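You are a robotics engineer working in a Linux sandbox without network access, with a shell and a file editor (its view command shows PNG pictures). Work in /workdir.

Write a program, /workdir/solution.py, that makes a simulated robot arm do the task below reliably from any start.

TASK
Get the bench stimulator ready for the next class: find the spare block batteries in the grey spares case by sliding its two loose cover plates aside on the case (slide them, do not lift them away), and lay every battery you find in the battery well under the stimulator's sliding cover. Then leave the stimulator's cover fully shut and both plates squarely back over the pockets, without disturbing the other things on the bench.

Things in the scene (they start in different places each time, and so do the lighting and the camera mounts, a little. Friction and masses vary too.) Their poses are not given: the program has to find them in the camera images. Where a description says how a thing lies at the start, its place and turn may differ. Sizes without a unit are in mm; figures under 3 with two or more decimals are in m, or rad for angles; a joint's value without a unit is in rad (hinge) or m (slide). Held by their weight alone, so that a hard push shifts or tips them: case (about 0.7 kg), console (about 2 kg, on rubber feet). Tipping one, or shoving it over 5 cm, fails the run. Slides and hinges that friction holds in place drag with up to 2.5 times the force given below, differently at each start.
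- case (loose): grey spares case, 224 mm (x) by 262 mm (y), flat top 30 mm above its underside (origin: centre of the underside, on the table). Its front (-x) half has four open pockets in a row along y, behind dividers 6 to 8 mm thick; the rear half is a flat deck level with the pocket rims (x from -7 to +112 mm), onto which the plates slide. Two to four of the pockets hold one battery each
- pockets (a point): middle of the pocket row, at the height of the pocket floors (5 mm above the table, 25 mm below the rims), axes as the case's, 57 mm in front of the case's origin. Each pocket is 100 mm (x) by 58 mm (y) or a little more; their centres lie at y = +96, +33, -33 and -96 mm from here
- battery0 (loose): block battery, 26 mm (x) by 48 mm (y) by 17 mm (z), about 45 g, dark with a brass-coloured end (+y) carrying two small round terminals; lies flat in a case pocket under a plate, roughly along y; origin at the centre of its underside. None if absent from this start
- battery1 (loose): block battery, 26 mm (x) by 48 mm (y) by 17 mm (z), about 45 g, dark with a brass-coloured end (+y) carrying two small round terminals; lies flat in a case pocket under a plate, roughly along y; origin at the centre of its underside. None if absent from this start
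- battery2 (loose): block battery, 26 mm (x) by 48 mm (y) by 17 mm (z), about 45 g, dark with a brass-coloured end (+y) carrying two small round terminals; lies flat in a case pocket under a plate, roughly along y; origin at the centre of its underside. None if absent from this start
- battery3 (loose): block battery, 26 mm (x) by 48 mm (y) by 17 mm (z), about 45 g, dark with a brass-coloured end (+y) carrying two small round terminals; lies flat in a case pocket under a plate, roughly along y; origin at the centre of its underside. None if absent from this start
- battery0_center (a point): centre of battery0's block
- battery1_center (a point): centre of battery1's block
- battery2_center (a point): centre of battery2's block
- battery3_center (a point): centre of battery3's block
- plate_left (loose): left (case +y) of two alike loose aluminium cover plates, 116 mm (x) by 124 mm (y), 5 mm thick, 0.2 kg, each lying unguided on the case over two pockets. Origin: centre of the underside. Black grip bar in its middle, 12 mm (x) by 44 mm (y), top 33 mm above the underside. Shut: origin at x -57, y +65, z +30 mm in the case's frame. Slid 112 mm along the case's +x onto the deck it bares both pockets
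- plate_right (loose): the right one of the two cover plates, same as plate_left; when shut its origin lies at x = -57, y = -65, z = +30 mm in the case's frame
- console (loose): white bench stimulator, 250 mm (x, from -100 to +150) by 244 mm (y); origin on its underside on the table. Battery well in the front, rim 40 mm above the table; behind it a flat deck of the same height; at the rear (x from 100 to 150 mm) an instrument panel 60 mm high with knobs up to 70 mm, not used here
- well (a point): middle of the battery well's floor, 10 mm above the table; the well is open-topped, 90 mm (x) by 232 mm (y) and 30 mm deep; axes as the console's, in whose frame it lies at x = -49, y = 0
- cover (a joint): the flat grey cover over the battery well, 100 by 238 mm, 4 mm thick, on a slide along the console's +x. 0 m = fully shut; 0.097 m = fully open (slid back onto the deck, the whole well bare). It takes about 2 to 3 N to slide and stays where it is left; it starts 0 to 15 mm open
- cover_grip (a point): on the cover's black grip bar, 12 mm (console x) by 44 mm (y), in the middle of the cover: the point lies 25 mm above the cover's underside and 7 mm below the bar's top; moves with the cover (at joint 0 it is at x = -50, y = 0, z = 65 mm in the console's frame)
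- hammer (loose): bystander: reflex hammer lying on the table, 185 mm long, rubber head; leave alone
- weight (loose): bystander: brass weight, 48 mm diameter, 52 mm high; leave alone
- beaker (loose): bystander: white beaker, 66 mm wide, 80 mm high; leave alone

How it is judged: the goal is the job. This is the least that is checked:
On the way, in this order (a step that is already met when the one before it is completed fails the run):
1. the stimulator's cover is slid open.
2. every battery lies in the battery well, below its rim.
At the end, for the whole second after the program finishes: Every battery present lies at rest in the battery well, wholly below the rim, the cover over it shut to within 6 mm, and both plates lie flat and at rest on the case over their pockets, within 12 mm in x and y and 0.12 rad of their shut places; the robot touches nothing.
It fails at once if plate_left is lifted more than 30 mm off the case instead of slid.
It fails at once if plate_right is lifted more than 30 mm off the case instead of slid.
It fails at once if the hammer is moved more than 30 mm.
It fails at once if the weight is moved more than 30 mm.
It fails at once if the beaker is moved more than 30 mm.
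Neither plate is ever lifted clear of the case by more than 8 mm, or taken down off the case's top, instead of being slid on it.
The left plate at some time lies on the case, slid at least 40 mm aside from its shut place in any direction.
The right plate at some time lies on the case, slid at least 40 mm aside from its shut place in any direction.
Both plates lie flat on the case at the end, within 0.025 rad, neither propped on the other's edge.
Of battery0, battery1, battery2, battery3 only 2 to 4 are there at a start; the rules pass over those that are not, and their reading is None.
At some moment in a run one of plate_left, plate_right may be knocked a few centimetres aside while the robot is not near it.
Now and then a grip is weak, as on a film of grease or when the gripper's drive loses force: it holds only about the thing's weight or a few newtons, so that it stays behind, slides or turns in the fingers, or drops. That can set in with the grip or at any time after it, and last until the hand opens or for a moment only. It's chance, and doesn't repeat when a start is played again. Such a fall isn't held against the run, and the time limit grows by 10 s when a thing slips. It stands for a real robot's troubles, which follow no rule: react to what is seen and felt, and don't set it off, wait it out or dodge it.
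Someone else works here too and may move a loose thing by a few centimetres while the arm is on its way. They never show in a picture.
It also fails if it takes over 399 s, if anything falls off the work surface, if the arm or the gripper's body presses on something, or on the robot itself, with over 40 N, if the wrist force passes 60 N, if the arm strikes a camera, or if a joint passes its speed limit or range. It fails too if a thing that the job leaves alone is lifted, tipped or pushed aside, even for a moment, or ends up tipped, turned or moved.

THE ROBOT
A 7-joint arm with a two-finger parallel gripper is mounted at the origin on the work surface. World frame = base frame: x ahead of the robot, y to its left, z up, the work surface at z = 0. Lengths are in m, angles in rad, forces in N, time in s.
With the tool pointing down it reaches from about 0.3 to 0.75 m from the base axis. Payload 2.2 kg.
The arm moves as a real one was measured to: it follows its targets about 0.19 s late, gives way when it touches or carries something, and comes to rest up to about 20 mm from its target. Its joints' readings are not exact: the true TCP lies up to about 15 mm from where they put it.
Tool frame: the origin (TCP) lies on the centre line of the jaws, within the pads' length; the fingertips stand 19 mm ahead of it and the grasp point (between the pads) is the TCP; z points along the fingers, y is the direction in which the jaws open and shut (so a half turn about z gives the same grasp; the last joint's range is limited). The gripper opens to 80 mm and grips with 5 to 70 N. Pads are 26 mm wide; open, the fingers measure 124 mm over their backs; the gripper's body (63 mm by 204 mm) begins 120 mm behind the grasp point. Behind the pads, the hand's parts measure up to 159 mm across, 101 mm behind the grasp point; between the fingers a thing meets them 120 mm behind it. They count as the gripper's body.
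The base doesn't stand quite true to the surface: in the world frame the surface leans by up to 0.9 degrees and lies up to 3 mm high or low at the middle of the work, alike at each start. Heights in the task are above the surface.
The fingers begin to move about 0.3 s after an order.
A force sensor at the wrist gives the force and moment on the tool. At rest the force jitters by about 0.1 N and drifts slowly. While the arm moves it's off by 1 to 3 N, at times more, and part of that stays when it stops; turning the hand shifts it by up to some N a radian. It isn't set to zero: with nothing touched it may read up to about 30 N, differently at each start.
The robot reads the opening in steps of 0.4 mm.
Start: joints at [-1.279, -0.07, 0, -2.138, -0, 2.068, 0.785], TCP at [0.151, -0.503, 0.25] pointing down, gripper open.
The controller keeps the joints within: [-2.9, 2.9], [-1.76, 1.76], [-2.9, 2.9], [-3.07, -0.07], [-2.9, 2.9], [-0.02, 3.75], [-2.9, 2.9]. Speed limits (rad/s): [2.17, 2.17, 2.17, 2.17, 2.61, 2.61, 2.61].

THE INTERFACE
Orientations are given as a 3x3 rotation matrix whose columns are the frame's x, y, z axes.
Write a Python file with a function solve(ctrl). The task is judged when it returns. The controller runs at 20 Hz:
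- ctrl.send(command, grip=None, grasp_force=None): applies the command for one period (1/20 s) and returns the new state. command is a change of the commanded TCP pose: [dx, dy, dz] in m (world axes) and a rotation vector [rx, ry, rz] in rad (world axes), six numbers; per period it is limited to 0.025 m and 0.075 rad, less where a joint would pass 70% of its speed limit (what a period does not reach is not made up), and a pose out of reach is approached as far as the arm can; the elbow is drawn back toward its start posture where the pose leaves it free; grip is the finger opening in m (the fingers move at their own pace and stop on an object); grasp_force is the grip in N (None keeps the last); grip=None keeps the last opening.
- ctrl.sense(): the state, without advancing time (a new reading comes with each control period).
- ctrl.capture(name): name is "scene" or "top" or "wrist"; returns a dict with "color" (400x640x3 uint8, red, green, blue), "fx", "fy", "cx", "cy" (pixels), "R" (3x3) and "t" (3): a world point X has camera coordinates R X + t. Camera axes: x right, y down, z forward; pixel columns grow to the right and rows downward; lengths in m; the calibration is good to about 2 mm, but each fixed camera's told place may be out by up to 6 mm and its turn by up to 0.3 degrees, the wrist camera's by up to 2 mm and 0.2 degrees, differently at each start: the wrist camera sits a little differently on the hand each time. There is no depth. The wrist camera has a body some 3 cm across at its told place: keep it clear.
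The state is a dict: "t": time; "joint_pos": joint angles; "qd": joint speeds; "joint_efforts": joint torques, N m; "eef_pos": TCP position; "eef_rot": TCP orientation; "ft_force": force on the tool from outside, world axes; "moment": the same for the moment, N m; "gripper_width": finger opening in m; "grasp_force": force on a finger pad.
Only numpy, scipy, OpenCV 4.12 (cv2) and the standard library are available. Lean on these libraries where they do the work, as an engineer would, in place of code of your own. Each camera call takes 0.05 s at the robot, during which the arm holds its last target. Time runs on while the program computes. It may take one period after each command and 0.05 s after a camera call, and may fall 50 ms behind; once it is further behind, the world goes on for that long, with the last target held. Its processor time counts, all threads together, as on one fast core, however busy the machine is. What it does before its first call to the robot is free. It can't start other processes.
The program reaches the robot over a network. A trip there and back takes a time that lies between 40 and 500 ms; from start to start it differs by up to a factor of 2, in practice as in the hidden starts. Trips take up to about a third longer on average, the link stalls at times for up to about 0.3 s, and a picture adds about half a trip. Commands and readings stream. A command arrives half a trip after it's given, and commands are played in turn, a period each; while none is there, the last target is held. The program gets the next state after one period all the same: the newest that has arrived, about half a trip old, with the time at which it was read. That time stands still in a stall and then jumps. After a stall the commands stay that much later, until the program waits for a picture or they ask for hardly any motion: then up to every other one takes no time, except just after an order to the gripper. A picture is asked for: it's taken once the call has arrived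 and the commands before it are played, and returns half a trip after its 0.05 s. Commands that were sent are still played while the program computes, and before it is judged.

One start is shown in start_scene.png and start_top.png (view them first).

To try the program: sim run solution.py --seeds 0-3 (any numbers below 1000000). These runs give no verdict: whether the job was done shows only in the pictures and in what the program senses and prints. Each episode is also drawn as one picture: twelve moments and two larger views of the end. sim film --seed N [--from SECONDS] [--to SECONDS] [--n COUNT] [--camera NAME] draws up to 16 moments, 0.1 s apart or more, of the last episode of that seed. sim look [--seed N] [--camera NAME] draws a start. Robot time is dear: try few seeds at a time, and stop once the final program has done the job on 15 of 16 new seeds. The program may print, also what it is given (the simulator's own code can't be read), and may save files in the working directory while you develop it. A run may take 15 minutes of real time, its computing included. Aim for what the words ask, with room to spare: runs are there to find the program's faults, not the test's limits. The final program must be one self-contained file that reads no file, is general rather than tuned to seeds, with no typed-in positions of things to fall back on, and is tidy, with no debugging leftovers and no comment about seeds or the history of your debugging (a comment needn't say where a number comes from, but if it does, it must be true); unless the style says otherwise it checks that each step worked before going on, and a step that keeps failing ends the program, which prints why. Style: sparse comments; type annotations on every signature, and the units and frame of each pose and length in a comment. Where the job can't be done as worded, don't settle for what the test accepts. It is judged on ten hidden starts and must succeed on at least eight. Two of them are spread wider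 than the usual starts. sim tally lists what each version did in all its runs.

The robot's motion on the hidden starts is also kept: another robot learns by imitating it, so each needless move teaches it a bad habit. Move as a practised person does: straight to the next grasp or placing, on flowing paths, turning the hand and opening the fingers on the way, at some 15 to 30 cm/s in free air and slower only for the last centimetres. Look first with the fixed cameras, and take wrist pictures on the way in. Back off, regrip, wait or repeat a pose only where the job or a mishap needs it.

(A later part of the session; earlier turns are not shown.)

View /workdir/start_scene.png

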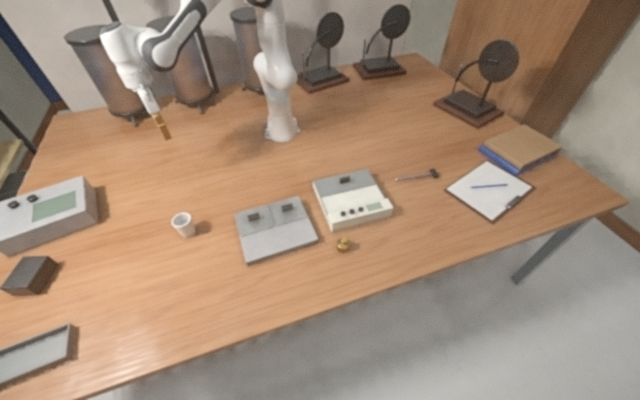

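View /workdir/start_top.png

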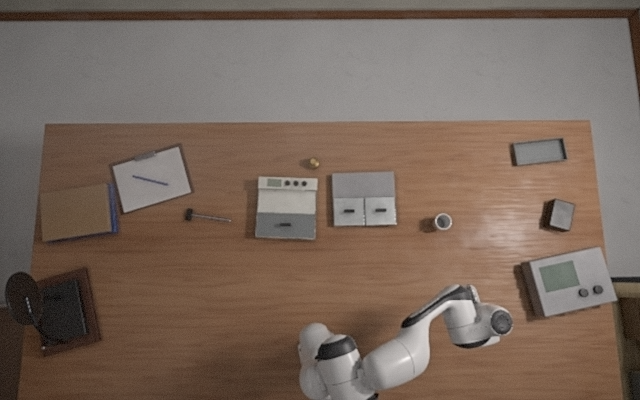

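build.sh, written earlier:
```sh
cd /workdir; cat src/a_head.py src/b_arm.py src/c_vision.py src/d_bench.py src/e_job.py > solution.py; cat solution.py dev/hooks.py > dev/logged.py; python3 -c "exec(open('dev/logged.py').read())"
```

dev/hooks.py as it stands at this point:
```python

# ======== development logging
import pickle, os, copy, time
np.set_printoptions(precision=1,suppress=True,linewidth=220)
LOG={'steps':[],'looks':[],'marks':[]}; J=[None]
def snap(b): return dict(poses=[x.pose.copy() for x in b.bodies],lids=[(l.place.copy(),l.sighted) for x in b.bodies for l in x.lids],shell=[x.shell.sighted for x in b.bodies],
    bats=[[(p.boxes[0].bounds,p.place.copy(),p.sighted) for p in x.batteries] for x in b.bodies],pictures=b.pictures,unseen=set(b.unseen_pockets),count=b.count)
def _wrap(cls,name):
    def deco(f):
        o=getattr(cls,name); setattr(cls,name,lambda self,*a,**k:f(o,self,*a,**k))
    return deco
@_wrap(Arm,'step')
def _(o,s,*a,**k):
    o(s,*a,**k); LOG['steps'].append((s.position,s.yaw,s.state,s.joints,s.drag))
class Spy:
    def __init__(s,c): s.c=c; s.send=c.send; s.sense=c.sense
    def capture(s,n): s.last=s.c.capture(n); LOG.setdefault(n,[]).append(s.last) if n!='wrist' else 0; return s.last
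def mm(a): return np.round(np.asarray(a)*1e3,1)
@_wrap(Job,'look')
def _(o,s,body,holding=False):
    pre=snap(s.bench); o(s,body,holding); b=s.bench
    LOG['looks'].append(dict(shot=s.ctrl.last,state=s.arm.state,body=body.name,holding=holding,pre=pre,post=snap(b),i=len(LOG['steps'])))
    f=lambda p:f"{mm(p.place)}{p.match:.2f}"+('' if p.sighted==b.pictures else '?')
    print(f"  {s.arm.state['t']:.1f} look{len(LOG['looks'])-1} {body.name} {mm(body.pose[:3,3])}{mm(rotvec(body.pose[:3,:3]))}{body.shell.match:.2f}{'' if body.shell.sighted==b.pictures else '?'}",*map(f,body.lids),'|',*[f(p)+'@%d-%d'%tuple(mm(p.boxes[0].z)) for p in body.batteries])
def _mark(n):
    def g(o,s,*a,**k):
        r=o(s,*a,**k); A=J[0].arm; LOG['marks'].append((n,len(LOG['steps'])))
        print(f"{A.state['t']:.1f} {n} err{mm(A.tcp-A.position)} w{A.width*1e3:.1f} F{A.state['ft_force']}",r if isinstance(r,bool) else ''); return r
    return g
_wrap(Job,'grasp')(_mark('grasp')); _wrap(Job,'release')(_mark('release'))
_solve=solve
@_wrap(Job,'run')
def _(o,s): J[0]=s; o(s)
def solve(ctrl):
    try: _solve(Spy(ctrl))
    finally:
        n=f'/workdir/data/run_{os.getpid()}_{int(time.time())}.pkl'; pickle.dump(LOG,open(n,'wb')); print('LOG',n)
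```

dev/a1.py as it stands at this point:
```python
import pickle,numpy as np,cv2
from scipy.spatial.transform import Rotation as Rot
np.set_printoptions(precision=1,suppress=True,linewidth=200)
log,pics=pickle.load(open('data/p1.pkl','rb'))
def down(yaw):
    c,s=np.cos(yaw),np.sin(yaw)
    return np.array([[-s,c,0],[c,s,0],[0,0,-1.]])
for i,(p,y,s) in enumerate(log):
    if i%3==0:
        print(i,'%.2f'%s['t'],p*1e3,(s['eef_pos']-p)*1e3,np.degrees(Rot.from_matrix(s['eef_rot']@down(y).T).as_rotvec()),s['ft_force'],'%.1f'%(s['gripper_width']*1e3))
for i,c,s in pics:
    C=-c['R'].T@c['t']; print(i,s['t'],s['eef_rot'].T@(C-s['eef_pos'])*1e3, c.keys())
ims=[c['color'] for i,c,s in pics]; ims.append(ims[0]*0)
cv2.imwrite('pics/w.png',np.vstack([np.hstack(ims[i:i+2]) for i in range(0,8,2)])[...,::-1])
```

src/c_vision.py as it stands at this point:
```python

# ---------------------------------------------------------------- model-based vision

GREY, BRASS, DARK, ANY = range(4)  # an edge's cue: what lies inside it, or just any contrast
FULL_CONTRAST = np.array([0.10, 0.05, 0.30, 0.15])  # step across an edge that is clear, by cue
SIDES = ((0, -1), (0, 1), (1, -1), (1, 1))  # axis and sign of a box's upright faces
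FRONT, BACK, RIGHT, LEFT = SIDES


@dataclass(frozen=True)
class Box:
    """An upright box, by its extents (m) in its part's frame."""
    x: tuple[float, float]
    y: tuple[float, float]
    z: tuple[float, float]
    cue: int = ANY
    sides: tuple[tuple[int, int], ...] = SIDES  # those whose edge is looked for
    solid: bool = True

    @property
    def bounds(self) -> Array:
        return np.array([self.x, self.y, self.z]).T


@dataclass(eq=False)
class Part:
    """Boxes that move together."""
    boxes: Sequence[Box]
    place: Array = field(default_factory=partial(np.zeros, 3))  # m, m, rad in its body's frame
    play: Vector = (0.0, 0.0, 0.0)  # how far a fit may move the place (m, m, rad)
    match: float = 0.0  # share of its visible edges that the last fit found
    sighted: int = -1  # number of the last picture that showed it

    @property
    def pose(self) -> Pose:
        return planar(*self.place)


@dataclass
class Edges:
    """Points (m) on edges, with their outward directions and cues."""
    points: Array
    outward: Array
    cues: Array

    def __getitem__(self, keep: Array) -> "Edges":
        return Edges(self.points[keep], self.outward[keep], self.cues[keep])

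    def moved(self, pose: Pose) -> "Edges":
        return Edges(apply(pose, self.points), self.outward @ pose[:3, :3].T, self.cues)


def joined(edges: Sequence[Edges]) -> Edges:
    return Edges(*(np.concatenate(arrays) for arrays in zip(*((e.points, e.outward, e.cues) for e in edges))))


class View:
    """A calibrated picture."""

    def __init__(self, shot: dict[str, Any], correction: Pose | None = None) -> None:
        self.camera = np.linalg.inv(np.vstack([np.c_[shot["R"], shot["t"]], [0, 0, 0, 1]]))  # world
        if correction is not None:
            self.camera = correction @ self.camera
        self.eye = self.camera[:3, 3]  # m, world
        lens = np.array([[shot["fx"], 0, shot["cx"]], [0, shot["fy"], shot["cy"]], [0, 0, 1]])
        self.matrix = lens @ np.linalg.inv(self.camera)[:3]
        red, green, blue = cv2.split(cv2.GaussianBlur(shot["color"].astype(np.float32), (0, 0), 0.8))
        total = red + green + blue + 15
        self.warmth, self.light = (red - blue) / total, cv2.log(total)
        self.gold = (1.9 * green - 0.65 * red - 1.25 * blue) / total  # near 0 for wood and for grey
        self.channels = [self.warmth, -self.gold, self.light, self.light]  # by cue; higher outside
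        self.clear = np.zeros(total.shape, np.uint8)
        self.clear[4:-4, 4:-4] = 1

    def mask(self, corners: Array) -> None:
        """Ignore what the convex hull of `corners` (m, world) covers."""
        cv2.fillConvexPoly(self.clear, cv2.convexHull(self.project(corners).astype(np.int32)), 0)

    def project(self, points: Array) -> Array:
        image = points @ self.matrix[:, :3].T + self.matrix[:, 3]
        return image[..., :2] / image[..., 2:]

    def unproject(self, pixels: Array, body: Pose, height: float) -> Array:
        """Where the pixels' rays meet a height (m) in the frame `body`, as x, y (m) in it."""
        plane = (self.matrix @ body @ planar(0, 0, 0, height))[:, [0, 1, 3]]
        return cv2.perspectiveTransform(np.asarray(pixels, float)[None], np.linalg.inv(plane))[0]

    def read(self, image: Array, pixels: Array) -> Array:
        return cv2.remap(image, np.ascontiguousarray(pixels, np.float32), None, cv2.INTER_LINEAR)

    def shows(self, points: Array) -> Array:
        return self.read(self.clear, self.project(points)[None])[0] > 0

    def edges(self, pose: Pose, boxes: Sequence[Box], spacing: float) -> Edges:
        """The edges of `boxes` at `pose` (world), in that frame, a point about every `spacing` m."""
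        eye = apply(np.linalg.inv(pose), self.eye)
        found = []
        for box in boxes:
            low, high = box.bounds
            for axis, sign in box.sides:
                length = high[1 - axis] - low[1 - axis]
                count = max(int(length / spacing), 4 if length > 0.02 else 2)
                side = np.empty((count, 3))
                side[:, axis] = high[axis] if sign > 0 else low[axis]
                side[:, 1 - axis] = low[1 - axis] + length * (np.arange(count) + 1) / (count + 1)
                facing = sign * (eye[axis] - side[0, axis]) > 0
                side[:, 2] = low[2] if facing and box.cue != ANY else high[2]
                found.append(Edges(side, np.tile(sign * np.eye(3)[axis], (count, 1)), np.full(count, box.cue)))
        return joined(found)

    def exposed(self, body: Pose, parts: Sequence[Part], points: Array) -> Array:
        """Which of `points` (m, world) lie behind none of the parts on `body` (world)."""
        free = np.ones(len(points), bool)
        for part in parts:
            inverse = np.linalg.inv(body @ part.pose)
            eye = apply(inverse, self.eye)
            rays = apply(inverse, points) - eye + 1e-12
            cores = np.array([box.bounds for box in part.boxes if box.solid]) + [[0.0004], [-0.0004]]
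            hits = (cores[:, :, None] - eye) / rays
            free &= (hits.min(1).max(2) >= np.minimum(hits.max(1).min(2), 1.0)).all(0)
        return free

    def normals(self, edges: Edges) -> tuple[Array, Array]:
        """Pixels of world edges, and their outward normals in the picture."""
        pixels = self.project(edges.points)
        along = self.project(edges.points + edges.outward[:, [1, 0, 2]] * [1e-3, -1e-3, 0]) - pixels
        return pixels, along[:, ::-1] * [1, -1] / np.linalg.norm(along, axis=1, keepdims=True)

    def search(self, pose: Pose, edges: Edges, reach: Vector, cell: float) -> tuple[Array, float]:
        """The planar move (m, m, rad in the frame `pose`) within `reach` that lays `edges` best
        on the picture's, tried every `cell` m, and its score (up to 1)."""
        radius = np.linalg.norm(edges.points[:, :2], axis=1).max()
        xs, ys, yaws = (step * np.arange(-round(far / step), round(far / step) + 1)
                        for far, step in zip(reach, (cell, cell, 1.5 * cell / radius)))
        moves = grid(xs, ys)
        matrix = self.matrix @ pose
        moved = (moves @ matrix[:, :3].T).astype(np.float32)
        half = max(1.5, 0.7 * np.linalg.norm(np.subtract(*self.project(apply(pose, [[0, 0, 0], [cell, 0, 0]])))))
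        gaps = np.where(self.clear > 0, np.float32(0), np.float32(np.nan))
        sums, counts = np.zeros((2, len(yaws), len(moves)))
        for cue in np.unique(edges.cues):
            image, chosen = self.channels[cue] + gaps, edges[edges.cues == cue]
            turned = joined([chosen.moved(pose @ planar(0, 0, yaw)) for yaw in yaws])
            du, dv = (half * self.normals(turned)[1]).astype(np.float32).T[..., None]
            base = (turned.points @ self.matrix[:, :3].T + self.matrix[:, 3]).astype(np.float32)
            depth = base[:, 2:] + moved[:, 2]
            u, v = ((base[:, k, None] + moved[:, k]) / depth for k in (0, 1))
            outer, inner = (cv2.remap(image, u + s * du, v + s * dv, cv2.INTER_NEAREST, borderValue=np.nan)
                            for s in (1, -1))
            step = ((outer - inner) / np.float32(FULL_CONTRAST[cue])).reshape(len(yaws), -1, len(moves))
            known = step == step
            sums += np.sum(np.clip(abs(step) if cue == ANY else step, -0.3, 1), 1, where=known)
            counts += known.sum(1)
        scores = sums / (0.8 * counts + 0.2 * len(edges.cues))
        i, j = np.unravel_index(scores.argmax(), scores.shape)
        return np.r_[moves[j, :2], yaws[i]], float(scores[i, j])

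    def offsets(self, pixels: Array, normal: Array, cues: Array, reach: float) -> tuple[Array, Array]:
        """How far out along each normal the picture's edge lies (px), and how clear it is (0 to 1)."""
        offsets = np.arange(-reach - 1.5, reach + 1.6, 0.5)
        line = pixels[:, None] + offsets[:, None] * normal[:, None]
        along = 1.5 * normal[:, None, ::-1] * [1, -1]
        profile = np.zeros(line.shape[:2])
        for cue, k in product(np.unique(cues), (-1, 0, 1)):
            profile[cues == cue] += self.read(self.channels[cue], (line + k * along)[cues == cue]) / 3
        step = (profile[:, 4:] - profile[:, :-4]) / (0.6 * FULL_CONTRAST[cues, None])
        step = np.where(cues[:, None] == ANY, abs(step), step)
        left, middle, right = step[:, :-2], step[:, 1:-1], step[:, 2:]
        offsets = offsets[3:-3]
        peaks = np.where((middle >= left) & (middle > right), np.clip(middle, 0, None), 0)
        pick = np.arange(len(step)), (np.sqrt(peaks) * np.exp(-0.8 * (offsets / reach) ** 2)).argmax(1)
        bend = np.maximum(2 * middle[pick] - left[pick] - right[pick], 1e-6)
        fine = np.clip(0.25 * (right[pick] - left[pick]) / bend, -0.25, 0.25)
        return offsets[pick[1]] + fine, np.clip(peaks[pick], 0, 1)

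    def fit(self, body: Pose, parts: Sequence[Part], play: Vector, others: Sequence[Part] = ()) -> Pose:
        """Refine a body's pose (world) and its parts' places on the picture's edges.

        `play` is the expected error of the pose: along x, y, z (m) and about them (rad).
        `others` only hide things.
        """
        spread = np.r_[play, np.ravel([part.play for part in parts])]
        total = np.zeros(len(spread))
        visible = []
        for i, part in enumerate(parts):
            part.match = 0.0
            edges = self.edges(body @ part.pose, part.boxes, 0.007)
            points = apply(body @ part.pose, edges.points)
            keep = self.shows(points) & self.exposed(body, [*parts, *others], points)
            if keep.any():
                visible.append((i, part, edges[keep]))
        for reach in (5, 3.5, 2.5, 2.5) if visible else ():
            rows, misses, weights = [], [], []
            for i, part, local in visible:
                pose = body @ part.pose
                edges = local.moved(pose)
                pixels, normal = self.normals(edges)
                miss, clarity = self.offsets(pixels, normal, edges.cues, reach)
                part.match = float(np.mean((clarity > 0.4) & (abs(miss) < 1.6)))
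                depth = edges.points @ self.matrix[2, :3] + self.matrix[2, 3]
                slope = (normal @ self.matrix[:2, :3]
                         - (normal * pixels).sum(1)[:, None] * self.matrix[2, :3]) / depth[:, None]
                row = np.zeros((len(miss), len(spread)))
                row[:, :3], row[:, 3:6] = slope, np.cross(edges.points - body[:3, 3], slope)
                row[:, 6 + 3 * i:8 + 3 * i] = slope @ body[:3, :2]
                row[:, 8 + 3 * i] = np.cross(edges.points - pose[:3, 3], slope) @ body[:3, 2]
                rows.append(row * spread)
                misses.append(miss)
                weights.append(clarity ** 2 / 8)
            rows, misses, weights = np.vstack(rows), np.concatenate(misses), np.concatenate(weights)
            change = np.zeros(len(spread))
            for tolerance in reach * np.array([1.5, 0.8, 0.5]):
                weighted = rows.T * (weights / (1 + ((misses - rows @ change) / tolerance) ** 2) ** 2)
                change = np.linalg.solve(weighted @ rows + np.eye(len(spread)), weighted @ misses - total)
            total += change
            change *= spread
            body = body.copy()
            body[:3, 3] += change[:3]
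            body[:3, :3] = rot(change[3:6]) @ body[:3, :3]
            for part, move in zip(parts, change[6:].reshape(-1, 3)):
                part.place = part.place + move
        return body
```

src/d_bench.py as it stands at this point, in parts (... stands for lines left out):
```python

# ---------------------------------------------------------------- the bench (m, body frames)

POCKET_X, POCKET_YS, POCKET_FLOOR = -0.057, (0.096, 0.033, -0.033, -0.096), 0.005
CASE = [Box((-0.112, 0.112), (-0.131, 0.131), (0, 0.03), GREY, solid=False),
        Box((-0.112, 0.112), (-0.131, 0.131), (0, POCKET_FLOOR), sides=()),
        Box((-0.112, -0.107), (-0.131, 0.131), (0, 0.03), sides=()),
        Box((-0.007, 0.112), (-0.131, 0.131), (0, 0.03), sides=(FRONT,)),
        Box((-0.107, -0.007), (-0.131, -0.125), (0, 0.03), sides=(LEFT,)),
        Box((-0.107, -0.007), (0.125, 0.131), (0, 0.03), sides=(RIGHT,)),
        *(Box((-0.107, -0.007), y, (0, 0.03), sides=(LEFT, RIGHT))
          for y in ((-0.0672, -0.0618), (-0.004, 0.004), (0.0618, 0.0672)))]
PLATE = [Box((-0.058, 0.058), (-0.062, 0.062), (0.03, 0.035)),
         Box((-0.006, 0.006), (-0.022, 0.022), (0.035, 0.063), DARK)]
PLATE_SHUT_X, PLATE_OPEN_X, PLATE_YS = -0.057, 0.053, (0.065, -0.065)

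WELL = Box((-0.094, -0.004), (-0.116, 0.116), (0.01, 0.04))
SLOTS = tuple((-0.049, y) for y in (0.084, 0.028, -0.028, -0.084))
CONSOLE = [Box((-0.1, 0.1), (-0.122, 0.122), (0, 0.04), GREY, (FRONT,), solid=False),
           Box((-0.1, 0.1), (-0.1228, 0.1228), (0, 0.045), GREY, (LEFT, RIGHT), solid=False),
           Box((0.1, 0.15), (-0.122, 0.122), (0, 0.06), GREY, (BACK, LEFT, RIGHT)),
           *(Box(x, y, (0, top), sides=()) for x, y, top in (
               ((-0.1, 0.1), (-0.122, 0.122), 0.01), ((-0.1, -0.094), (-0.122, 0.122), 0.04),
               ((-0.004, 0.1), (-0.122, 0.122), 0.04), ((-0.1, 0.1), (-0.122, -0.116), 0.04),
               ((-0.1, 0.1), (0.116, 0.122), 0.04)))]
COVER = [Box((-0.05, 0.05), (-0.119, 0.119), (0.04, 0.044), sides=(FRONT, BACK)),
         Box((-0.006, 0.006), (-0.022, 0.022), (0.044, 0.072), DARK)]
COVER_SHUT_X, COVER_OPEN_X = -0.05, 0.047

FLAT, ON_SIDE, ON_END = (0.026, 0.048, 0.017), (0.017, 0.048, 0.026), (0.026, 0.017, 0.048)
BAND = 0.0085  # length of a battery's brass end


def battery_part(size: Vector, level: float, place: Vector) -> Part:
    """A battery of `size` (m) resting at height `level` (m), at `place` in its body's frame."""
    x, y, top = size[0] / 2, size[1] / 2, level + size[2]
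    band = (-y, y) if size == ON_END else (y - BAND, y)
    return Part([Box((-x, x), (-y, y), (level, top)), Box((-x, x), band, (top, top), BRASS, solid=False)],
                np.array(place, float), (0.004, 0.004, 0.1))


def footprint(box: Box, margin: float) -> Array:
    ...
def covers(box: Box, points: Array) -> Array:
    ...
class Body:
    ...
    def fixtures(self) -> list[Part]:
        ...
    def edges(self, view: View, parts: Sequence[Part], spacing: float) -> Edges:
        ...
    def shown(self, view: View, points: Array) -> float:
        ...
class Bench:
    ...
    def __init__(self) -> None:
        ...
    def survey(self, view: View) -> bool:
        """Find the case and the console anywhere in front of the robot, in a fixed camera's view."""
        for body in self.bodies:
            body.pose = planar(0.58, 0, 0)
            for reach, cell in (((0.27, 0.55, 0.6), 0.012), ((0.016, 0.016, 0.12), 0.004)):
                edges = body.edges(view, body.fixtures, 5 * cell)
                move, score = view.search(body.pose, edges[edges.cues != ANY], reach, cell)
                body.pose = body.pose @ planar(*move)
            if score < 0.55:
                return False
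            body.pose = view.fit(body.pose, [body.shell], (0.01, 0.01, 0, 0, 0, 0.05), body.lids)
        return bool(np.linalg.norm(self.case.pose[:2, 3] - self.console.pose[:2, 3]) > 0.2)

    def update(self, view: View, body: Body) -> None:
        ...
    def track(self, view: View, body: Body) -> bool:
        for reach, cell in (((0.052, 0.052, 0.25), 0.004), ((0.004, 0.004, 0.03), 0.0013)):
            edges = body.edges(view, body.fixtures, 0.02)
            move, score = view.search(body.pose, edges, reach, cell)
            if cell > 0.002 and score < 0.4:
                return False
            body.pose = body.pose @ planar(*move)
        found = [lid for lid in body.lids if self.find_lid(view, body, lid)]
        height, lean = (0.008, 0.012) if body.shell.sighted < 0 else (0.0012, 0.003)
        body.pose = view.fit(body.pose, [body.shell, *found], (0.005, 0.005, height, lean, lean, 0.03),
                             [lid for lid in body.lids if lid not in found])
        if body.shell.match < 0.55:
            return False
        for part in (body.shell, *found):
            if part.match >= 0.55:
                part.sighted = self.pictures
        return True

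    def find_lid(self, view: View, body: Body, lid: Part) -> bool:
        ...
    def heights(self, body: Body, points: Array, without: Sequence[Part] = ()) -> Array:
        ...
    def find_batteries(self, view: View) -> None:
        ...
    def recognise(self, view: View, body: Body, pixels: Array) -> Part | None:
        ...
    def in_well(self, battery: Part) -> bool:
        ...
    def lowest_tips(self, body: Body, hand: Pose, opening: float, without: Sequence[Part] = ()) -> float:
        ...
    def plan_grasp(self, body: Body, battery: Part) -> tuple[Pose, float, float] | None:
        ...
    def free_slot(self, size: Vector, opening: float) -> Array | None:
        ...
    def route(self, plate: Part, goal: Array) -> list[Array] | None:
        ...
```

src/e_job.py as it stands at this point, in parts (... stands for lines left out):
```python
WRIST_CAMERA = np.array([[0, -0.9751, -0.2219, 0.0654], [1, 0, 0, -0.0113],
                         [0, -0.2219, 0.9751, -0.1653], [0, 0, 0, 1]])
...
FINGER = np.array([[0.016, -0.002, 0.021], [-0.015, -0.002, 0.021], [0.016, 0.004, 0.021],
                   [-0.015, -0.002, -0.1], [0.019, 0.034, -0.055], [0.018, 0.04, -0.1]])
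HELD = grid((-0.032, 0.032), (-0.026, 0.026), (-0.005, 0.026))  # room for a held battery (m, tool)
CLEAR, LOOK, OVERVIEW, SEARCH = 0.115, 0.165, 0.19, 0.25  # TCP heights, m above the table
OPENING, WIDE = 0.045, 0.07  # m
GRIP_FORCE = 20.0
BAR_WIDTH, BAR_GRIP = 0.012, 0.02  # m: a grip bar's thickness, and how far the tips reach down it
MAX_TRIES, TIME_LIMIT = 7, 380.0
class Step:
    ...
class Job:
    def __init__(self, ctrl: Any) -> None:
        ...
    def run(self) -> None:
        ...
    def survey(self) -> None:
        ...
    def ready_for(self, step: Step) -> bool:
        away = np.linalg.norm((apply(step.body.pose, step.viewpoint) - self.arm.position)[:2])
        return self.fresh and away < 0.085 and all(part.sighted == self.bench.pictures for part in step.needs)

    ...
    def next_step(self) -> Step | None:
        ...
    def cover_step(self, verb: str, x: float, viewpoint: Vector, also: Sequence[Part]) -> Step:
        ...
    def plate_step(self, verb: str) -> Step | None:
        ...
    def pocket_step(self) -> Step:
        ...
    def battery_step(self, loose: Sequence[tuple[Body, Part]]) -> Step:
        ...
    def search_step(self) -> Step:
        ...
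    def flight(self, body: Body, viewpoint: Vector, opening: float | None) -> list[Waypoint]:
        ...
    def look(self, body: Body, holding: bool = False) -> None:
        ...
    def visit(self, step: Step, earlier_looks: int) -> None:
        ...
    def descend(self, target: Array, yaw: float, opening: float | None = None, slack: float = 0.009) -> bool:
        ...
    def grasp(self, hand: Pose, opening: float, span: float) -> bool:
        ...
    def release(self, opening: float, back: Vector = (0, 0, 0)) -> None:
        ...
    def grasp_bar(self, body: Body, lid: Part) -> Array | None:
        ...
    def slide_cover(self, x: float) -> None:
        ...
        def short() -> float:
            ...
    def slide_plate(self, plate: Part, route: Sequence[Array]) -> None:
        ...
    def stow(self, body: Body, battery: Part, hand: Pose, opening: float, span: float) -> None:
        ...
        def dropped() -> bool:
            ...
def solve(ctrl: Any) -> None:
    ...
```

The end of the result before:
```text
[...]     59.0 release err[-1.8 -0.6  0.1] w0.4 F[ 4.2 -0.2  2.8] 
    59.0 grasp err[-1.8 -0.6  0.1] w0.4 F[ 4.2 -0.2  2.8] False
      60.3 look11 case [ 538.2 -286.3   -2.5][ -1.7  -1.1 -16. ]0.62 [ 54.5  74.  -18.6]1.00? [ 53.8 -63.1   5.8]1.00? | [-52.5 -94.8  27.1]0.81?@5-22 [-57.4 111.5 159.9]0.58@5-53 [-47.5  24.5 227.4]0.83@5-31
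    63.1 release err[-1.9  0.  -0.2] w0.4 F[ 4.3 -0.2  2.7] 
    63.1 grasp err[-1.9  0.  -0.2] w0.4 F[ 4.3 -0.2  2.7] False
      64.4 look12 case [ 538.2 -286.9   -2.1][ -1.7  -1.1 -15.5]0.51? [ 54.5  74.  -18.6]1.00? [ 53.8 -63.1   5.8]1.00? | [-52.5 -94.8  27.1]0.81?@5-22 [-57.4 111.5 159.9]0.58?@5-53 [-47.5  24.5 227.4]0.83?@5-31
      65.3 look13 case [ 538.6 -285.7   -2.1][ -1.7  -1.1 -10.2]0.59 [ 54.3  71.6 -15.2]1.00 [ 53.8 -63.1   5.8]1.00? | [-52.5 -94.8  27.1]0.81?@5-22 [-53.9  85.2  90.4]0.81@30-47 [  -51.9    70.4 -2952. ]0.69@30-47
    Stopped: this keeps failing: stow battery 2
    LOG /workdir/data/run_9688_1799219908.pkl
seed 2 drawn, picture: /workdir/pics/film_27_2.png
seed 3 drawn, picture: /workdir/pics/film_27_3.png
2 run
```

```bash
cd /workdir; cat > dev/rp.py <<'E'
import pickle,sys,time
exec(open('/workdir/solution.py').read())
np.set_printoptions(precision=1,suppress=True,linewidth=220)
def mm(a): return np.round(np.asarray(a)*1e3,1)
def restore(s):
    b=Bench()
    for x,p,sh,bs in zip(b.bodies,s['poses'],s['shell'],s['bats']):
        x.pose=p.copy(); x.shell.sighted=sh
        for bd,pl,si in bs:
            size=min((FLAT,ON_SIDE,ON_END),key=lambda z:np.abs(bd[1]-bd[0]-z).sum()); q=battery_part(size,bd[0,2],pl); q.sighted=si; x.batteries.append(q)
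    for l,(p,si) in zip([l for x in b.bodies for l in x.lids],s['lids']): l.place=p.copy(); l.sighted=si
    b.pictures=s['pictures']; b.unseen_pockets=set(s['unseen']); b.count=s['count']; return b
class Fake:
    def __init__(s,L): s.L=L
    def sense(s): return s.L['state']
    def capture(s,n): return s.L['shot']
def replay(L,bench=None):
    j=Job(Fake(L)); j.bench=b=bench or restore(L['pre']); body=b.case if L['body']=='case' else b.console
    got=[]; u=b.update
    b.update=lambda v,*a:(got.append(v),u(v,*a))
    t=time.process_time(); j.look(body,L['holding']); del b.update
    return got[0],b,body,time.process_time()-t
def line(b,body):
    f=lambda p:f"{mm(p.place)}{p.match:.2f}"+('' if p.sighted==b.pictures else '?')
    return ' '.join([f"{body.name} {mm(body.pose[:3,3])}{mm(rotvec(body.pose[:3,:3]))}{body.shell.match:.2f}{'' if body.shell.sighted==b.pictures else '?'}",*map(f,body.lids),'|',*[f(p)+'@%d-%d'%tuple(mm(p.boxes[0].z)) for x in b.bodies for p in x.batteries if x is body or p.sighted==b.pictures]])
def draw(L,v,b,S=1.5,text=''):
    im=cv2.resize(L['shot']['color'],None,fx=S,fy=S,interpolation=cv2.INTER_CUBIC)
    m=cv2.resize(v.clear,None,fx=S,fy=S)==0; im[m]=im[m]*.7
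    for body in b.bodies:
      for p in body.fixtures+body.batteries:
        P=apply(body.pose@p.pose,v.edges(body.pose@p.pose,p.boxes,.004).points); k=v.shows(P)&v.exposed(body.pose,body.fixtures,P)
        col=(0,255,0) if p is body.shell else (0,200,255) if p in body.lids else (255,0,255)
        for u in v.project(P[k]): cv2.circle(im,tuple(np.round((u+.5)*S-.5).astype(int)),1,col if p.sighted==b.pictures else (255,0,0),-1)
    cv2.putText(im,text,(5,25),0,.8,(255,255,0),2); return im
def sheet(ims,n=2,name='pics/w.png'):
    ims=ims+[ims[0]*0]*(-len(ims)%n); cv2.imwrite(name,np.vstack([np.hstack(ims[i:i+n]) for i in range(0,len(ims),n)])[...,::-1])
if __name__=='__main__':
    ims=[]
    for a in sys.argv[1:]:
        f,_,ix=a.partition(':'); looks=pickle.load(open(f'data/r{f}.pkl','rb'))['looks']
        for i in (map(int,ix.split(',')) if ix else range(len(looks))):
            v,b,body,dt=replay(looks[i]); print(f,i,'%.2f'%dt,line(b,body)); ims.append((looks[i],v,b,f'{f}:{i}'))
    S,n=(1.5,2) if len(ims)<=6 else (1,3)
    sheet([draw(*x[:3],S,x[3]) for x in ims[:15]],n)
E
export OMP_NUM_THREADS=1; python3 dev/rp.py 2:5,10,11 3:3,5,8
```

View /workdir/pics/w.png

```text
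2 5 0.27 case [646.  220.8   1.9][   1.4    1.3 -132.8]0.60 [51.  64.1  8.6]0.00? [ 50.4 -66.7  -1.1]0.98 | [ -63.1   33.1 6225.1]0.00?@5-22 [-69.4 -98.3  61.9]0.91@5-22
2 10 0.20 console [ 540.7 -285.9   -0.7][   2.7   -0.1 -138.3]1.00 [47.4  0.   0. ]0.98 | [ -52.2   84.5 6266.2]0.91@10-27 [ -51.1   27.6 6280.2]0.75@10-27 [  -51.1    12.8 -3092.8]0.72@10-27
2 11 0.30 case [641.4 222.1   3. ][   0.8    1.7 -125.8]0.78 [ 56.1  69.1 -68.2]0.89 [ 32.8 -54.4 -43.4]0.91 | [  94.7 -182.6 1690.8]0.38@0-48
3 3 0.37 case [ 541.7 -295.    -2. ][-1.3 -1.1 24.9]0.86 [54.7 66.4 -2.4]0.97 [ 53.8 -63.1   5.8]1.00 | [ -53.7   94.2 6094.3]0.96@5-22 [-46.2  31.  153.2]0.88@5-22 [ -55.5  -35.4 6068.6]0.72@5-22 [-52.5 -94.8  27.1]0.81@5-22
3 5 0.32 case [ 539.6 -285.6   -1.9][-1.4 -1.  -2.3]0.62 [ 54.4  71.4 -22.9]1.00 [ 53.8 -63.1   5.8]0.00? | [-52.5 -94.8  27.1]0.00?@5-22 [ -53.2  113.6 6072.5]0.46@5-53 [-48.   23.1 185.9]0.83@5-31
3 8 0.26 case [ 538.6 -286.8   -2.2][-1.7 -1.  -6.9]0.63 [ 54.6  72.8 -16.8]1.00 [ 53.8 -63.1   5.8]0.00? | [-52.5 -94.8  27.1]0.00?@5-22 [-51.9  85.2 173. ]0.72@30-47 [  -51.4    70.9 -2944.1]0.75@30-47
```

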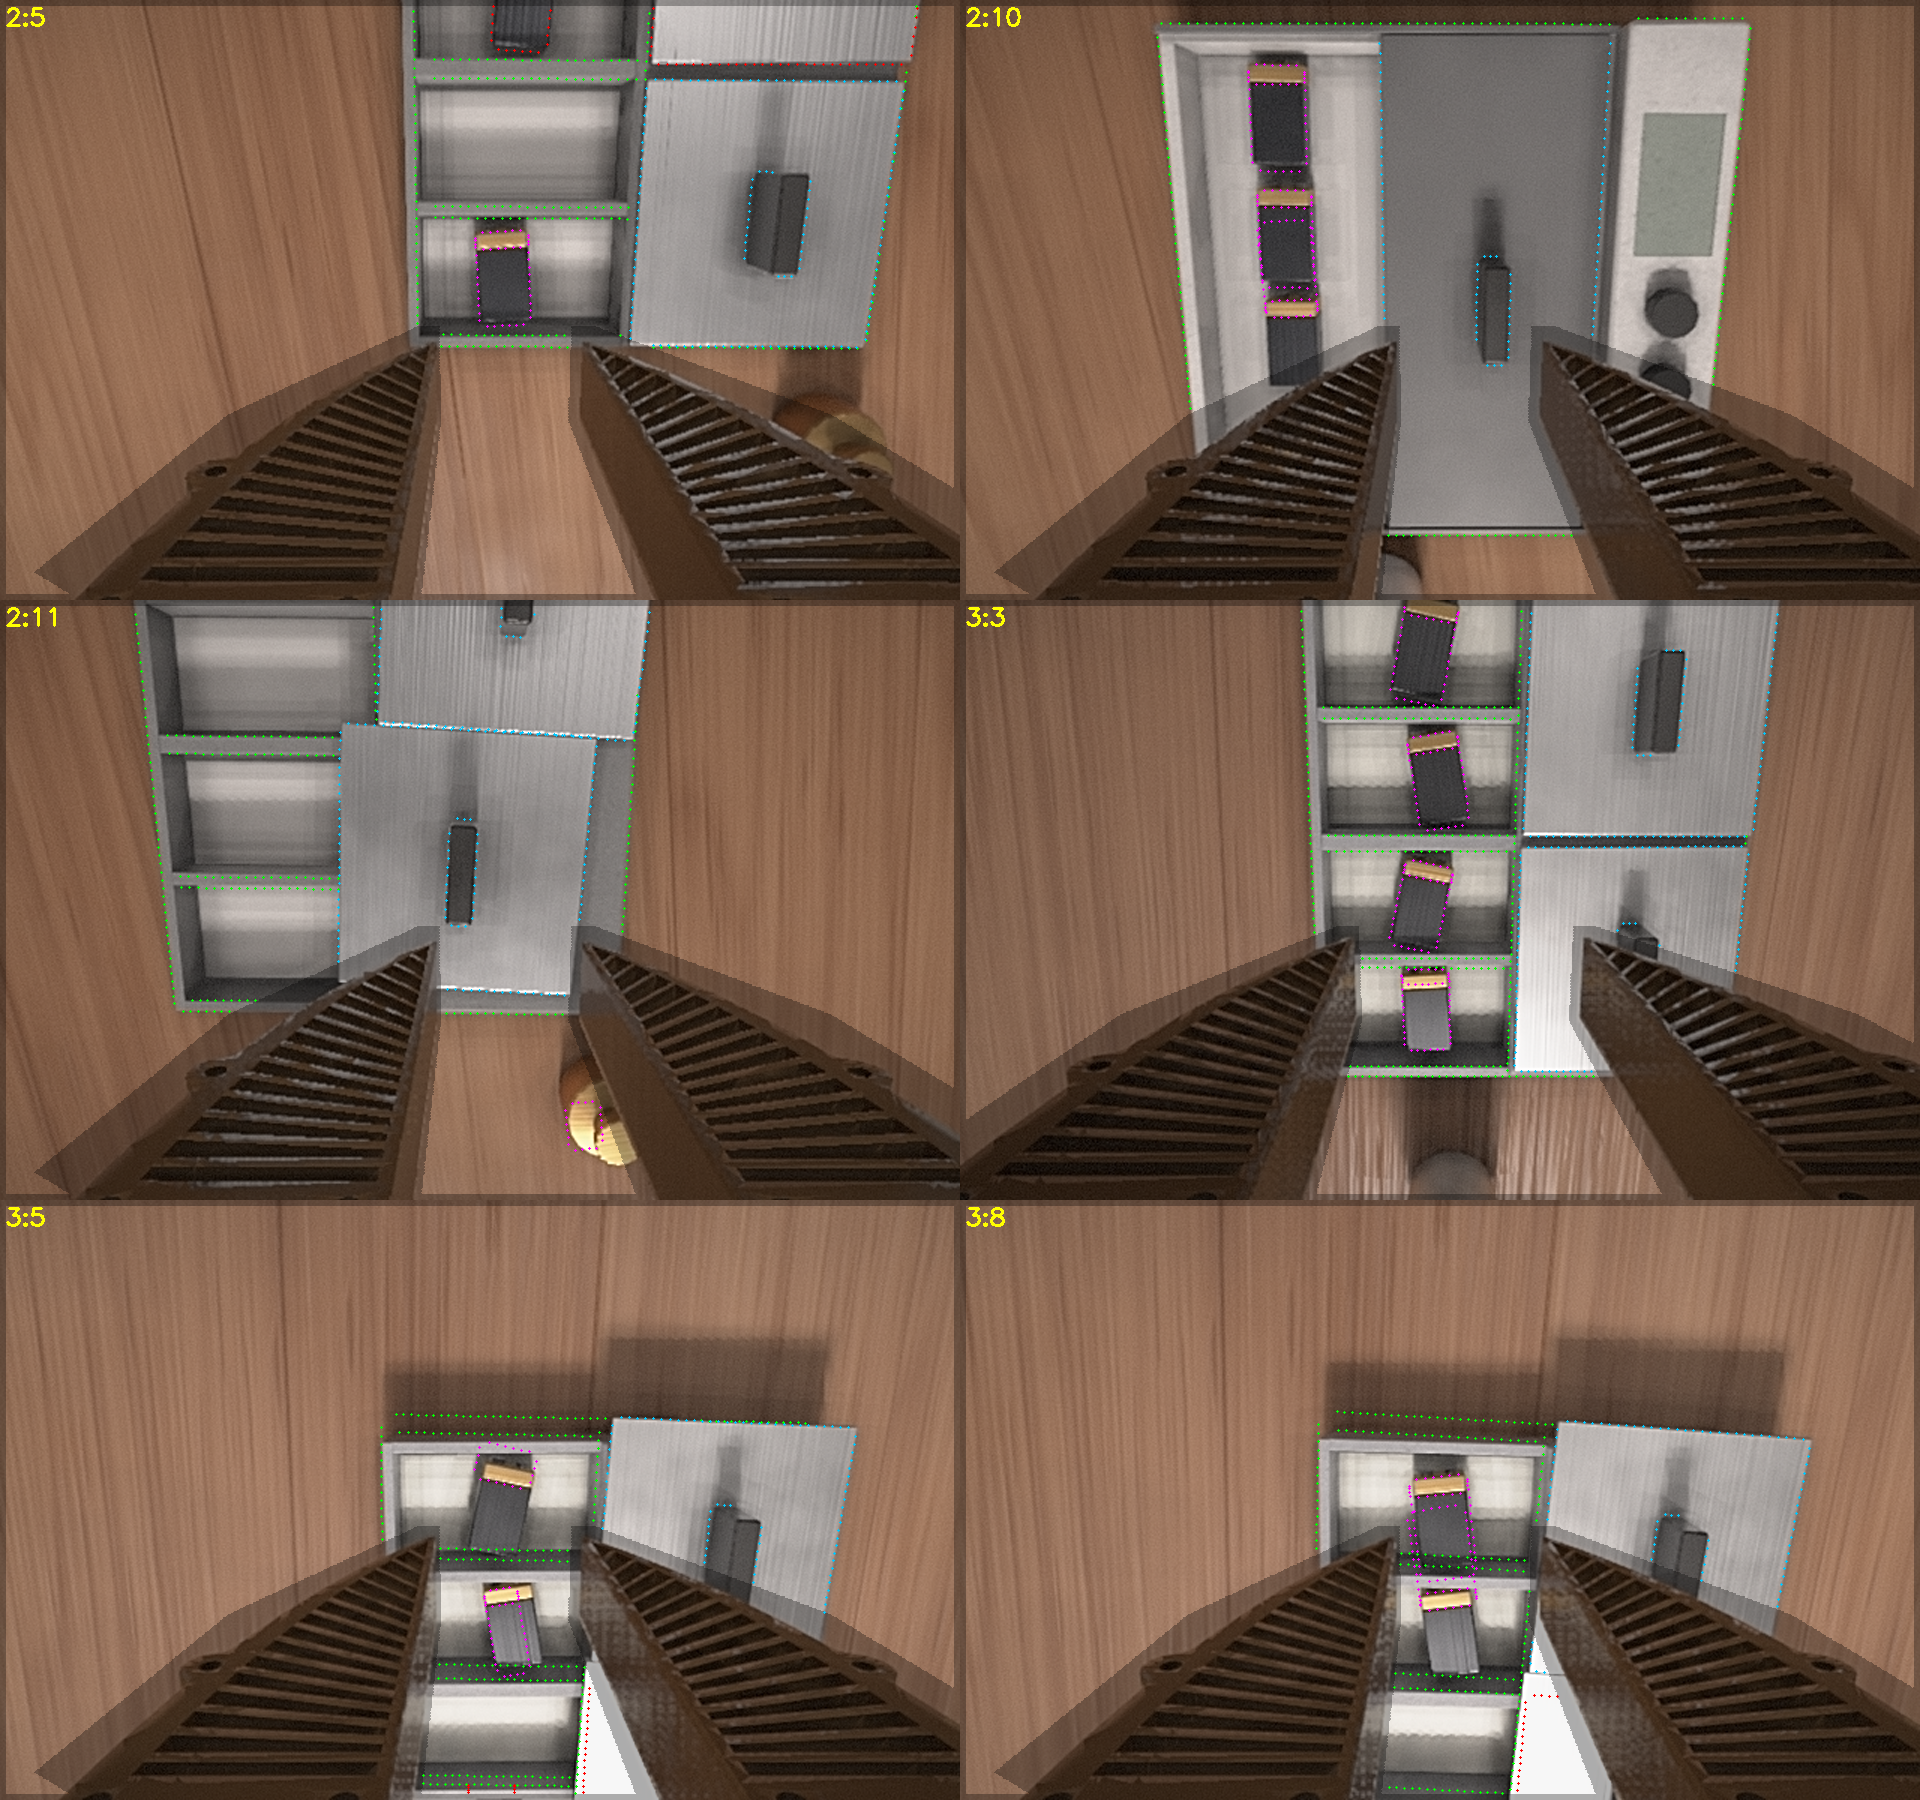

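```bash
cd /workdir; python3 - <<'E'
import re
def sub(f,a,b):
    t=open(f).read(); assert t.count(a)==1,(f,a,t.count(a)); open(f,'w').write(t.replace(a,b))
V='src/c_vision.py'; B='src/d_bench.py'; J='src/e_job.py'
sub(V,'''GREY, BRASS, DARK, ANY = range(4)  # an edge's cue: what lies inside it, or just any contrast
FULL_CONTRAST = np.array([0.10, 0.05, 0.30, 0.15])''','''# An edge's cue: grey, brass or dark inside it, a lit rim above a wall, or any contrast.
GREY, BRASS, DARK, RIM, ANY = range(5)
FULL_CONTRAST = np.array([0.10, 0.05, 0.30, 0.25, 0.15])''')
sub(V,"[self.warmth, -self.gold, self.light, self.light]","[self.warmth, -self.gold, self.light, -self.light, self.light]")
sub(V,'''                facing = sign * (eye[axis] - side[0, axis]) > 0
                side[:, 2] = low[2] if facing and box.cue != ANY else high[2]
''','''                facing = sign * (eye[axis] - side[0, axis])
                if box.cue == RIM and facing < 0.02:
                    continue
                side[:, 2] = low[2] if facing > 0 and box.cue in (GREY, DARK) else high[2]
''')
sub(V,'''        scores = sums / (0.8 * counts + 0.2 * len(edges.cues))
''','''        scores = sums / (0.8 * counts + 0.2 * len(edges.cues))
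        scores -= 0.04 * np.minimum(np.linalg.norm(moves, axis=1) / 0.02, 1)  # things mostly stay put
''')
sub(B,'''        Box((-0.112, -0.107), (-0.131, 0.131), (0, 0.03), sides=()),
        Box((-0.007, 0.112), (-0.131, 0.131), (0, 0.03), sides=(FRONT,)),
        Box((-0.107, -0.007), (-0.131, -0.125), (0, 0.03), sides=(LEFT,)),
        Box((-0.107, -0.007), (0.125, 0.131), (0, 0.03), sides=(RIGHT,)),
        *(Box((-0.107, -0.007), y, (0, 0.03), sides=(LEFT, RIGHT))
''','''        Box((-0.112, -0.107), (-0.131, 0.131), (0, 0.03), RIM, (BACK,)),
        Box((-0.007, 0.112), (-0.131, 0.131), (0, 0.03), RIM, (FRONT,)),
        Box((-0.107, -0.007), (-0.131, -0.125), (0, 0.03), RIM, (LEFT,)),
        Box((-0.107, -0.007), (0.125, 0.131), (0, 0.03), RIM, (RIGHT,)),
        *(Box((-0.107, -0.007), y, (0, 0.03), RIM, (LEFT, RIGHT))
''')
sub(B,"BAND = 0.0085  # length of a battery's brass end","BAND = (0.012, 0.02)  # the brass end, along a battery; the terminals stand beyond it")
sub(B,'''    band = (-y, y) if size == ON_END else (y - BAND, y)
    return Part([Box((-x, x), (-y, y), (level, top)), Box((-x, x), band, (top, top), BRASS, solid=False)],
''','''    band = (-y, y) if size == ON_END else BAND
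    return Part([Box((-x, x), (-y, y), (level, top), sides=(FRONT, BACK, RIGHT)),
                 Box((-x, x), band, (top, top), BRASS, solid=False)],
''')
sub(B,'''        for reach, cell in (((0.052, 0.052, 0.25), 0.004), ((0.004, 0.004, 0.03), 0.0013)):
            edges = body.edges(view, body.fixtures, 0.02)
''','''        edges = body.edges(view, [body.shell], 0.02)
        for reach, cell in (((0.05, 0.05, 0.22), 0.005), ((0.005, 0.005, 0.04), 0.0017)):
''')
sub(B,"move, score = view.search(body.pose, edges[edges.cues != ANY], reach, cell)","move, score = view.search(body.pose, edges[edges.cues != ANY], reach, cell)")
sub(J,"away < 0.085","away < 0.12")
E
bash dev/build.sh; export OMP_NUM_THREADS=1; cat > dev/seq.py <<'E'
exec(open('/workdir/dev/rp.py').read().split("\nif __name__")[0])
# replays with the body poses carried from look to look
for f in sys.argv[1:]:
    looks=pickle.load(open(f'data/r{f}.pkl','rb'))['looks']; poses=None
    for i,L in enumerate(looks):
        b=restore(L['pre'])
        if poses:
            for x,p in zip(b.bodies,poses): x.pose=p
        v,b,body,dt=replay(L,b); poses=[x.pose for x in b.bodies]; print(f,i,'%.2f'%dt,line(b,body))
E
python3 dev/seq.py 2 3; python3 -m cProfile -s cumtime dev/seq.py 2 | sed -n '/ncalls/,$p' | head -40
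```

```text
2 0 0.07 console [ 540.1 -286.1   -1. ][   1.3    0.  -137.8]1.00 [-44.1   0.    0. ]0.93 |
2 1 0.07 case [643.1 220.    0.5][   0.5   -0.1 -131.6]0.87 [-56.6  66.6   2.4]0.96 [-55.9 -64.8  19.8]0.95 |
2 2 0.08 case [643.6 221.7   0.9][   0.7    0.2 -122.9]0.83 [-57.1  65.4  -6.3]0.98 [ 53. -65.   0.]0.00? | [-69.2 -94.6 -40.6]0.85@5-22
2 3 0.15 case [639.6 220.8   1.3][   1.3   -0.4 -124.8]0.83 [58.1 63.7  2.7]0.93 [ 56.1 -68.7 -13.1]1.00 | [ -52.5   95.6 6234.2]1.00@5-22 [ -55.8   37.2 6214.8]1.00@5-22 [-63.9 -93.7  58.7]0.86@5-22
2 4 0.04 console [ 540.5 -287.    -0.9][   1.5    0.  -136.4]1.00 [42.3  0.   0. ]0.00? |
2 5 0.11 case [641.  220.8   1. ][   1.5   -0.4 -125.6]0.73 [51.  64.1  8.6]0.00? [ 55.3 -66.4  -8.4]0.98 | [ -63.1   33.1 6225.1]0.00?@5-22 [-65.2 -95.1  53.7]0.89@5-22
2 6 0.06 console [ 540.6 -286.7   -0.9][   1.6    0.  -139.7]1.00 [48.8  0.   0. ]0.90 | [ -52.7   87.1 6268.1]0.86@10-27
2 7 0.09 case [641.5 221.7   2. ][   1.4   -0.7 -118. ]0.74 [57.  63.9 -5.4]0.99 [ 50.4 -66.7  -1.1]0.00? | [ -57.    35.1 6196.1]0.89@5-22
2 8 0.08 console [ 542.  -278.5   -1.1][   1.9    0.1 -139.6]1.00 [48.8  0.   0. ]0.84 | [ -52.8   78.4 6274.6]0.86@10-27 [ -52.1   22.8 6273.1]0.79@10-27
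2 9 0.07 console [ 540.4 -287.    -0.8][   2.1   -0.2 -139.3]1.00 [48.8  0.   0. ]0.88 | [ -52.8   83.7 6277.4]0.00?@10-27 [-52.1  31.4   3.3]1.00@10-27 [ -50.9  -23.5 6281. ]0.86@10-27
2 10 0.10 console [ 540.7 -285.9   -0.7][   2.6   -0.1 -138.4]1.00 [47.4  0.   0. ]0.98 | [ -51.2   87.4 6282.5]0.82@10-27 [ -51.5   30.9 6236.5]0.86@10-27 [-49.9 -21.5   9.1]0.91@10-27
2 11 0.10 case [641.2 221.9   2.7][   1.3   -0.4 -124.5]0.86 [ 55.4  68.9 -44.8]0.94 [ 32.9 -54.3 -44. ]0.93 |
2 12 0.05 console [ 539.9 -286.9   -0.6][   2.4   -0.1 -139.9]1.00 [-49.1   0.    0. ]0.95 | [ -52.2   84.5 6266.2]0.00?@10-27 [ -51.1   27.6 6280.2]0.00?@10-27 [  -51.1    12.8 -3092.8]0.00?@10-27
2 13 0.07 case [641.5 221.7   2.7][   1.3   -0.3 -125.7]0.85 [ 56.1  69.1 -68.2]0.00? [ 32.5 -52.1 -48.3]0.83 |
2 14 0.12 console [ 540.3 -286.8   -0.6][   2.6   -0.2 -138.1]1.00 [47.5  0.   0. ]0.93 | [ -52.2   87.  6263.1]0.89@10-27 [-51.6  30.6 -35.2]0.82@10-27 [-50.3 -21.6 -27.6]0.91@10-27
2 15 0.09 case [641.5 224.    3.1][   1.2   -0.1 -125.1]0.77 [ 55.2  66.8 -43.2]1.00 [ 32.3 -56.1 -44.2]0.87 |
2 16 0.08 case [641.3 223.3   3.5][   1.2   -0.1 -122.2]0.80 [ 55.7  67.8 -49.9]0.88 [-57. -65.   0.]0.00? |
2 17 0.09 case [641.7 221.    3.7][   1.8   -0.8 -126.6]0.92 [-53.1  69.7   8.3]0.97 [-53.5 -62.7   0.2]0.96 |
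3 0 0.04 console [561.7 279.4   4.2][   3.    -3.1 -104.4]1.00 [-37.6   0.    0. ]0.95 |
3 1 0.07 case [ 543.9 -293.2   -1.2][-0.2 -2.3 21.2]1.00 [-59.1  64.2  -1.6]1.00 [-55.8 -65.7  -3.5]0.83 |
3 2 0.09 case [ 543.2 -295.2   -1.8][ 0.  -2.2 29.6]0.76 [54.1 67.1 -1.5]0.90 [-55.2 -63.3 -10.5]1.00 | [-47.7  37.6 132. ]0.93@5-22
3 3 0.15 case [ 541.9 -296.    -2.8][ 0.1 -1.7 24.8]0.74 [54.8 67.4 -2.6]0.97 [ 53.9 -62.2   6.6]1.00 | [ -53.2   98.6 6078.3]1.00@5-22 [-47.3  37.8 129.7]0.96@5-22 [ -54.6  -28.6 6068.7]0.86@5-22 [-52.4 -94.8  62. ]0.96@5-22
3 4 0.03 console [561.8 278.8   4.7][   3.1   -3.4 -111.1]0.95 [41.7  0.   0. ]0.00? |
3 5 0.09 case [ 539.6 -296.9   -3. ][ 0.3 -1.9 -6.6]0.87 [ 54.5  83.  -17.8]1.00 [ 53.8 -63.1   5.8]0.00? | [-52.5 -94.8  27.1]0.00?@5-22 [ -52.4   97.3 6155.5]0.93@5-22 [-45.2  37.2 148.1]0.89@5-22
3 6 0.09 case [ 544.6 -293.8   -3. ][ 0.3 -2.  47.8]0.66 [ 53.   77.  -70.2]0.97 [ 53.8 -63.1   5.8]0.00? | [-52.5 -94.8  27.1]0.00?@5-22 [ -52.1   99.5 6132.9]0.71@5-22 [-48.7  34.1  97.8]0.79@5-22
3 7 0.10 case [ 544.4 -293.8   -3. ][ 0.3 -2.  46.7]0.61 [55.9 72.6 11.3]0.00? [ 53.8 -63.1   5.8]0.00? | [-52.5 -94.8  27.1]0.00?@5-22 [ -53.3   97.2 6057.2]0.86@5-22 [-48.6  35.   85. ]0.79@5-22
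3 8 0.12 case [ 538.9 -296.9   -3.3][ 0.4 -2.1 -6.6]0.94 [ 54.6  82.9 -17.1]1.00 [ 53.8 -63.1   5.8]0.00? | [-52.5 -94.8  27.1]0.00?@5-22 [-52.   96.1 173.3]0.93@5-22 [-44.8  35.1 136.6]0.79@5-22
3 9 0.12 case [ 539.1 -296.7   -3.5][ 0.4 -2.3 -4.5]0.89 [ 54.7  82.8 -19.1]1.00 [ 53.8 -63.1   5.8]0.00? | [-52.5 -94.8  27.1]0.00?@5-22 [-51.9  96.1 193.3]0.96@5-22 [-44.9  36.3 174.5]0.79@5-22
3 10 0.11 case [ 539.  -296.7   -3.6][ 0.4 -2.3 -1.5]0.62 [ 54.5  74.  -18.6]0.00? [ 53.8 -63.1   5.8]0.00? | [-52.5 -94.8  27.1]0.00?@5-22 [-51.5  96.  173.4]0.82@5-22 [-44.7  35.2 145.2]0.86@5-22
3 11 0.10 case [ 539.1 -296.7   -3.7][ 0.4 -2.3 -0.5]0.64 [ 54.5  74.  -18.6]0.00? [ 53.8 -63.1   5.8]0.00? | [-52.5 -94.8  27.1]0.00?@5-22 [-51.8  96.2 136.8]0.89@5-22 [-44.9  35.9 135.1]0.75@5-22
3 12 0.05 case [ 545.6 -293.8   -3.8][ 0.4 -2.4 56.7]0.54? [ 54.5  74.  -18.6]0.00? [ 53.8 -63.1   5.8]0.00? | [-52.5 -94.8  27.1]0.00?@5-22 [-57.4 111.5 159.9]0.00?@5-53 [-47.5  24.5 227.4]0.00?@5-31
3 13 0.10 case [ 539.1 -297.    -3.7][ 0.6 -2.4 -1.5]0.82 [ 55.1  82.3 -22.3]1.00 [ 53.8 -63.1   5.8]0.00? | [-52.5 -94.8  27.1]0.00?@5-22 [-51.5  96.2 177.4]0.93@5-22 [-44.9  35.3 138.4]0.79@5-22
   ncalls  tottime  percall  cumtime  percall filename:lineno(function)
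    123/1    0.041    0.000    2.023    2.023 {built-in method builtins.exec}
        1    0.012    0.012    2.023    2.023 seq.py:1(<module>)
       18    0.000    0.000    1.696    0.094 <string>:17(replay)
       18    0.002    0.000    1.675    0.093 <string>:842(look)
       18    0.000    0.000    1.508    0.084 <string>:20(<lambda>)
       18    0.001    0.000    1.508    0.084 <string>:540(update)
       18    0.008    0.000    0.914    0.051 <string>:551(track)
      104    0.204    0.002    0.672    0.006 <string>:340(search)
       17    0.002    0.000    0.593    0.035 __init__.py:1(<module>)
       18    0.013    0.001    0.586    0.033 <string>:598(find_batteries)
       19    0.006    0.000    0.470    0.025 <string>:620(recognise)
       35    0.056    0.002    0.448    0.013 <string>:388(fit)
       28    0.005    0.000    0.233    0.008 <string>:569(find_lid)
        1    0.000    0.000    0.225    0.225 <string>:1(<module>)
    140/3    0.001    0.000    0.197    0.066 <frozen importlib._bootstrap>:1349(_find_and_load)
    140/3    0.001    0.000    0.197    0.066 <frozen importlib._bootstrap>:1304(_find_and_load_unlocked)
      576    0.056    0.000    0.196    0.000 <string>:359(<genexpr>)
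    137/3    0.001    0.000    0.196    0.065 <frozen importlib._bootstrap>:911(_load_unlocked)
    112/3    0.000    0.000    0.196    0.065 <frozen importlib._bootstrap_external>:1017(exec_module)
    312/6    0.001    0.000    0.194    0.032 <frozen importlib._bootstrap>:480(_call_with_frames_removed)
      228    0.109    0.000    0.166    0.001 <string>:370(offsets)
     1780    0.164    0.000    0.164    0.000 {remap}
    353/7    0.000    0.000    0.148    0.021 {built-in method builtins.__import__}
       18    0.040    0.002    0.146    0.008 <string>:269(__init__)
   177/25    0.001    0.000    0.145    0.006 <frozen importlib._bootstrap>:1398(_handle_fromlist)
      149    0.040    0.000    0.101    0.001 <string>:303(edges)
     3859    0.095    0.000    0.095    0.000 {method 'reduce' of 'numpy.ufunc' objects}
      126    0.020    0.000    0.087    0.001 <string>:586(heights)
      114    0.019    0.000    0.071    0.001 <string>:322(exposed)
        1    0.000    0.000    0.069    0.069 __config__.py:1(<module>)
      600    0.020    0.000    0.066    0.000 numeric.py:1556(cross)
       18    0.060    0.003    0.060    0.003 {GaussianBlur}
     1296    0.026    0.000    0.053    0.000 _linalg.py:557(inv)
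        1    0.000    0.000    0.050    0.050 _arraypad_impl.py:1(<module>)
        1    0.050    0.050    0.050    0.050 {built-in method _pickle.load}
      420    0.019    0.000    0.047    0.000 <string>:334(normals)
     3660    0.027    0.000    0.047    0.000 <string>:34(planar)
     4007    0.045    0.000    0.047    0.000 <string>:39(apply)
      576    0.047    0.000    0.047    0.000 <string>:358(<genexpr>)
```

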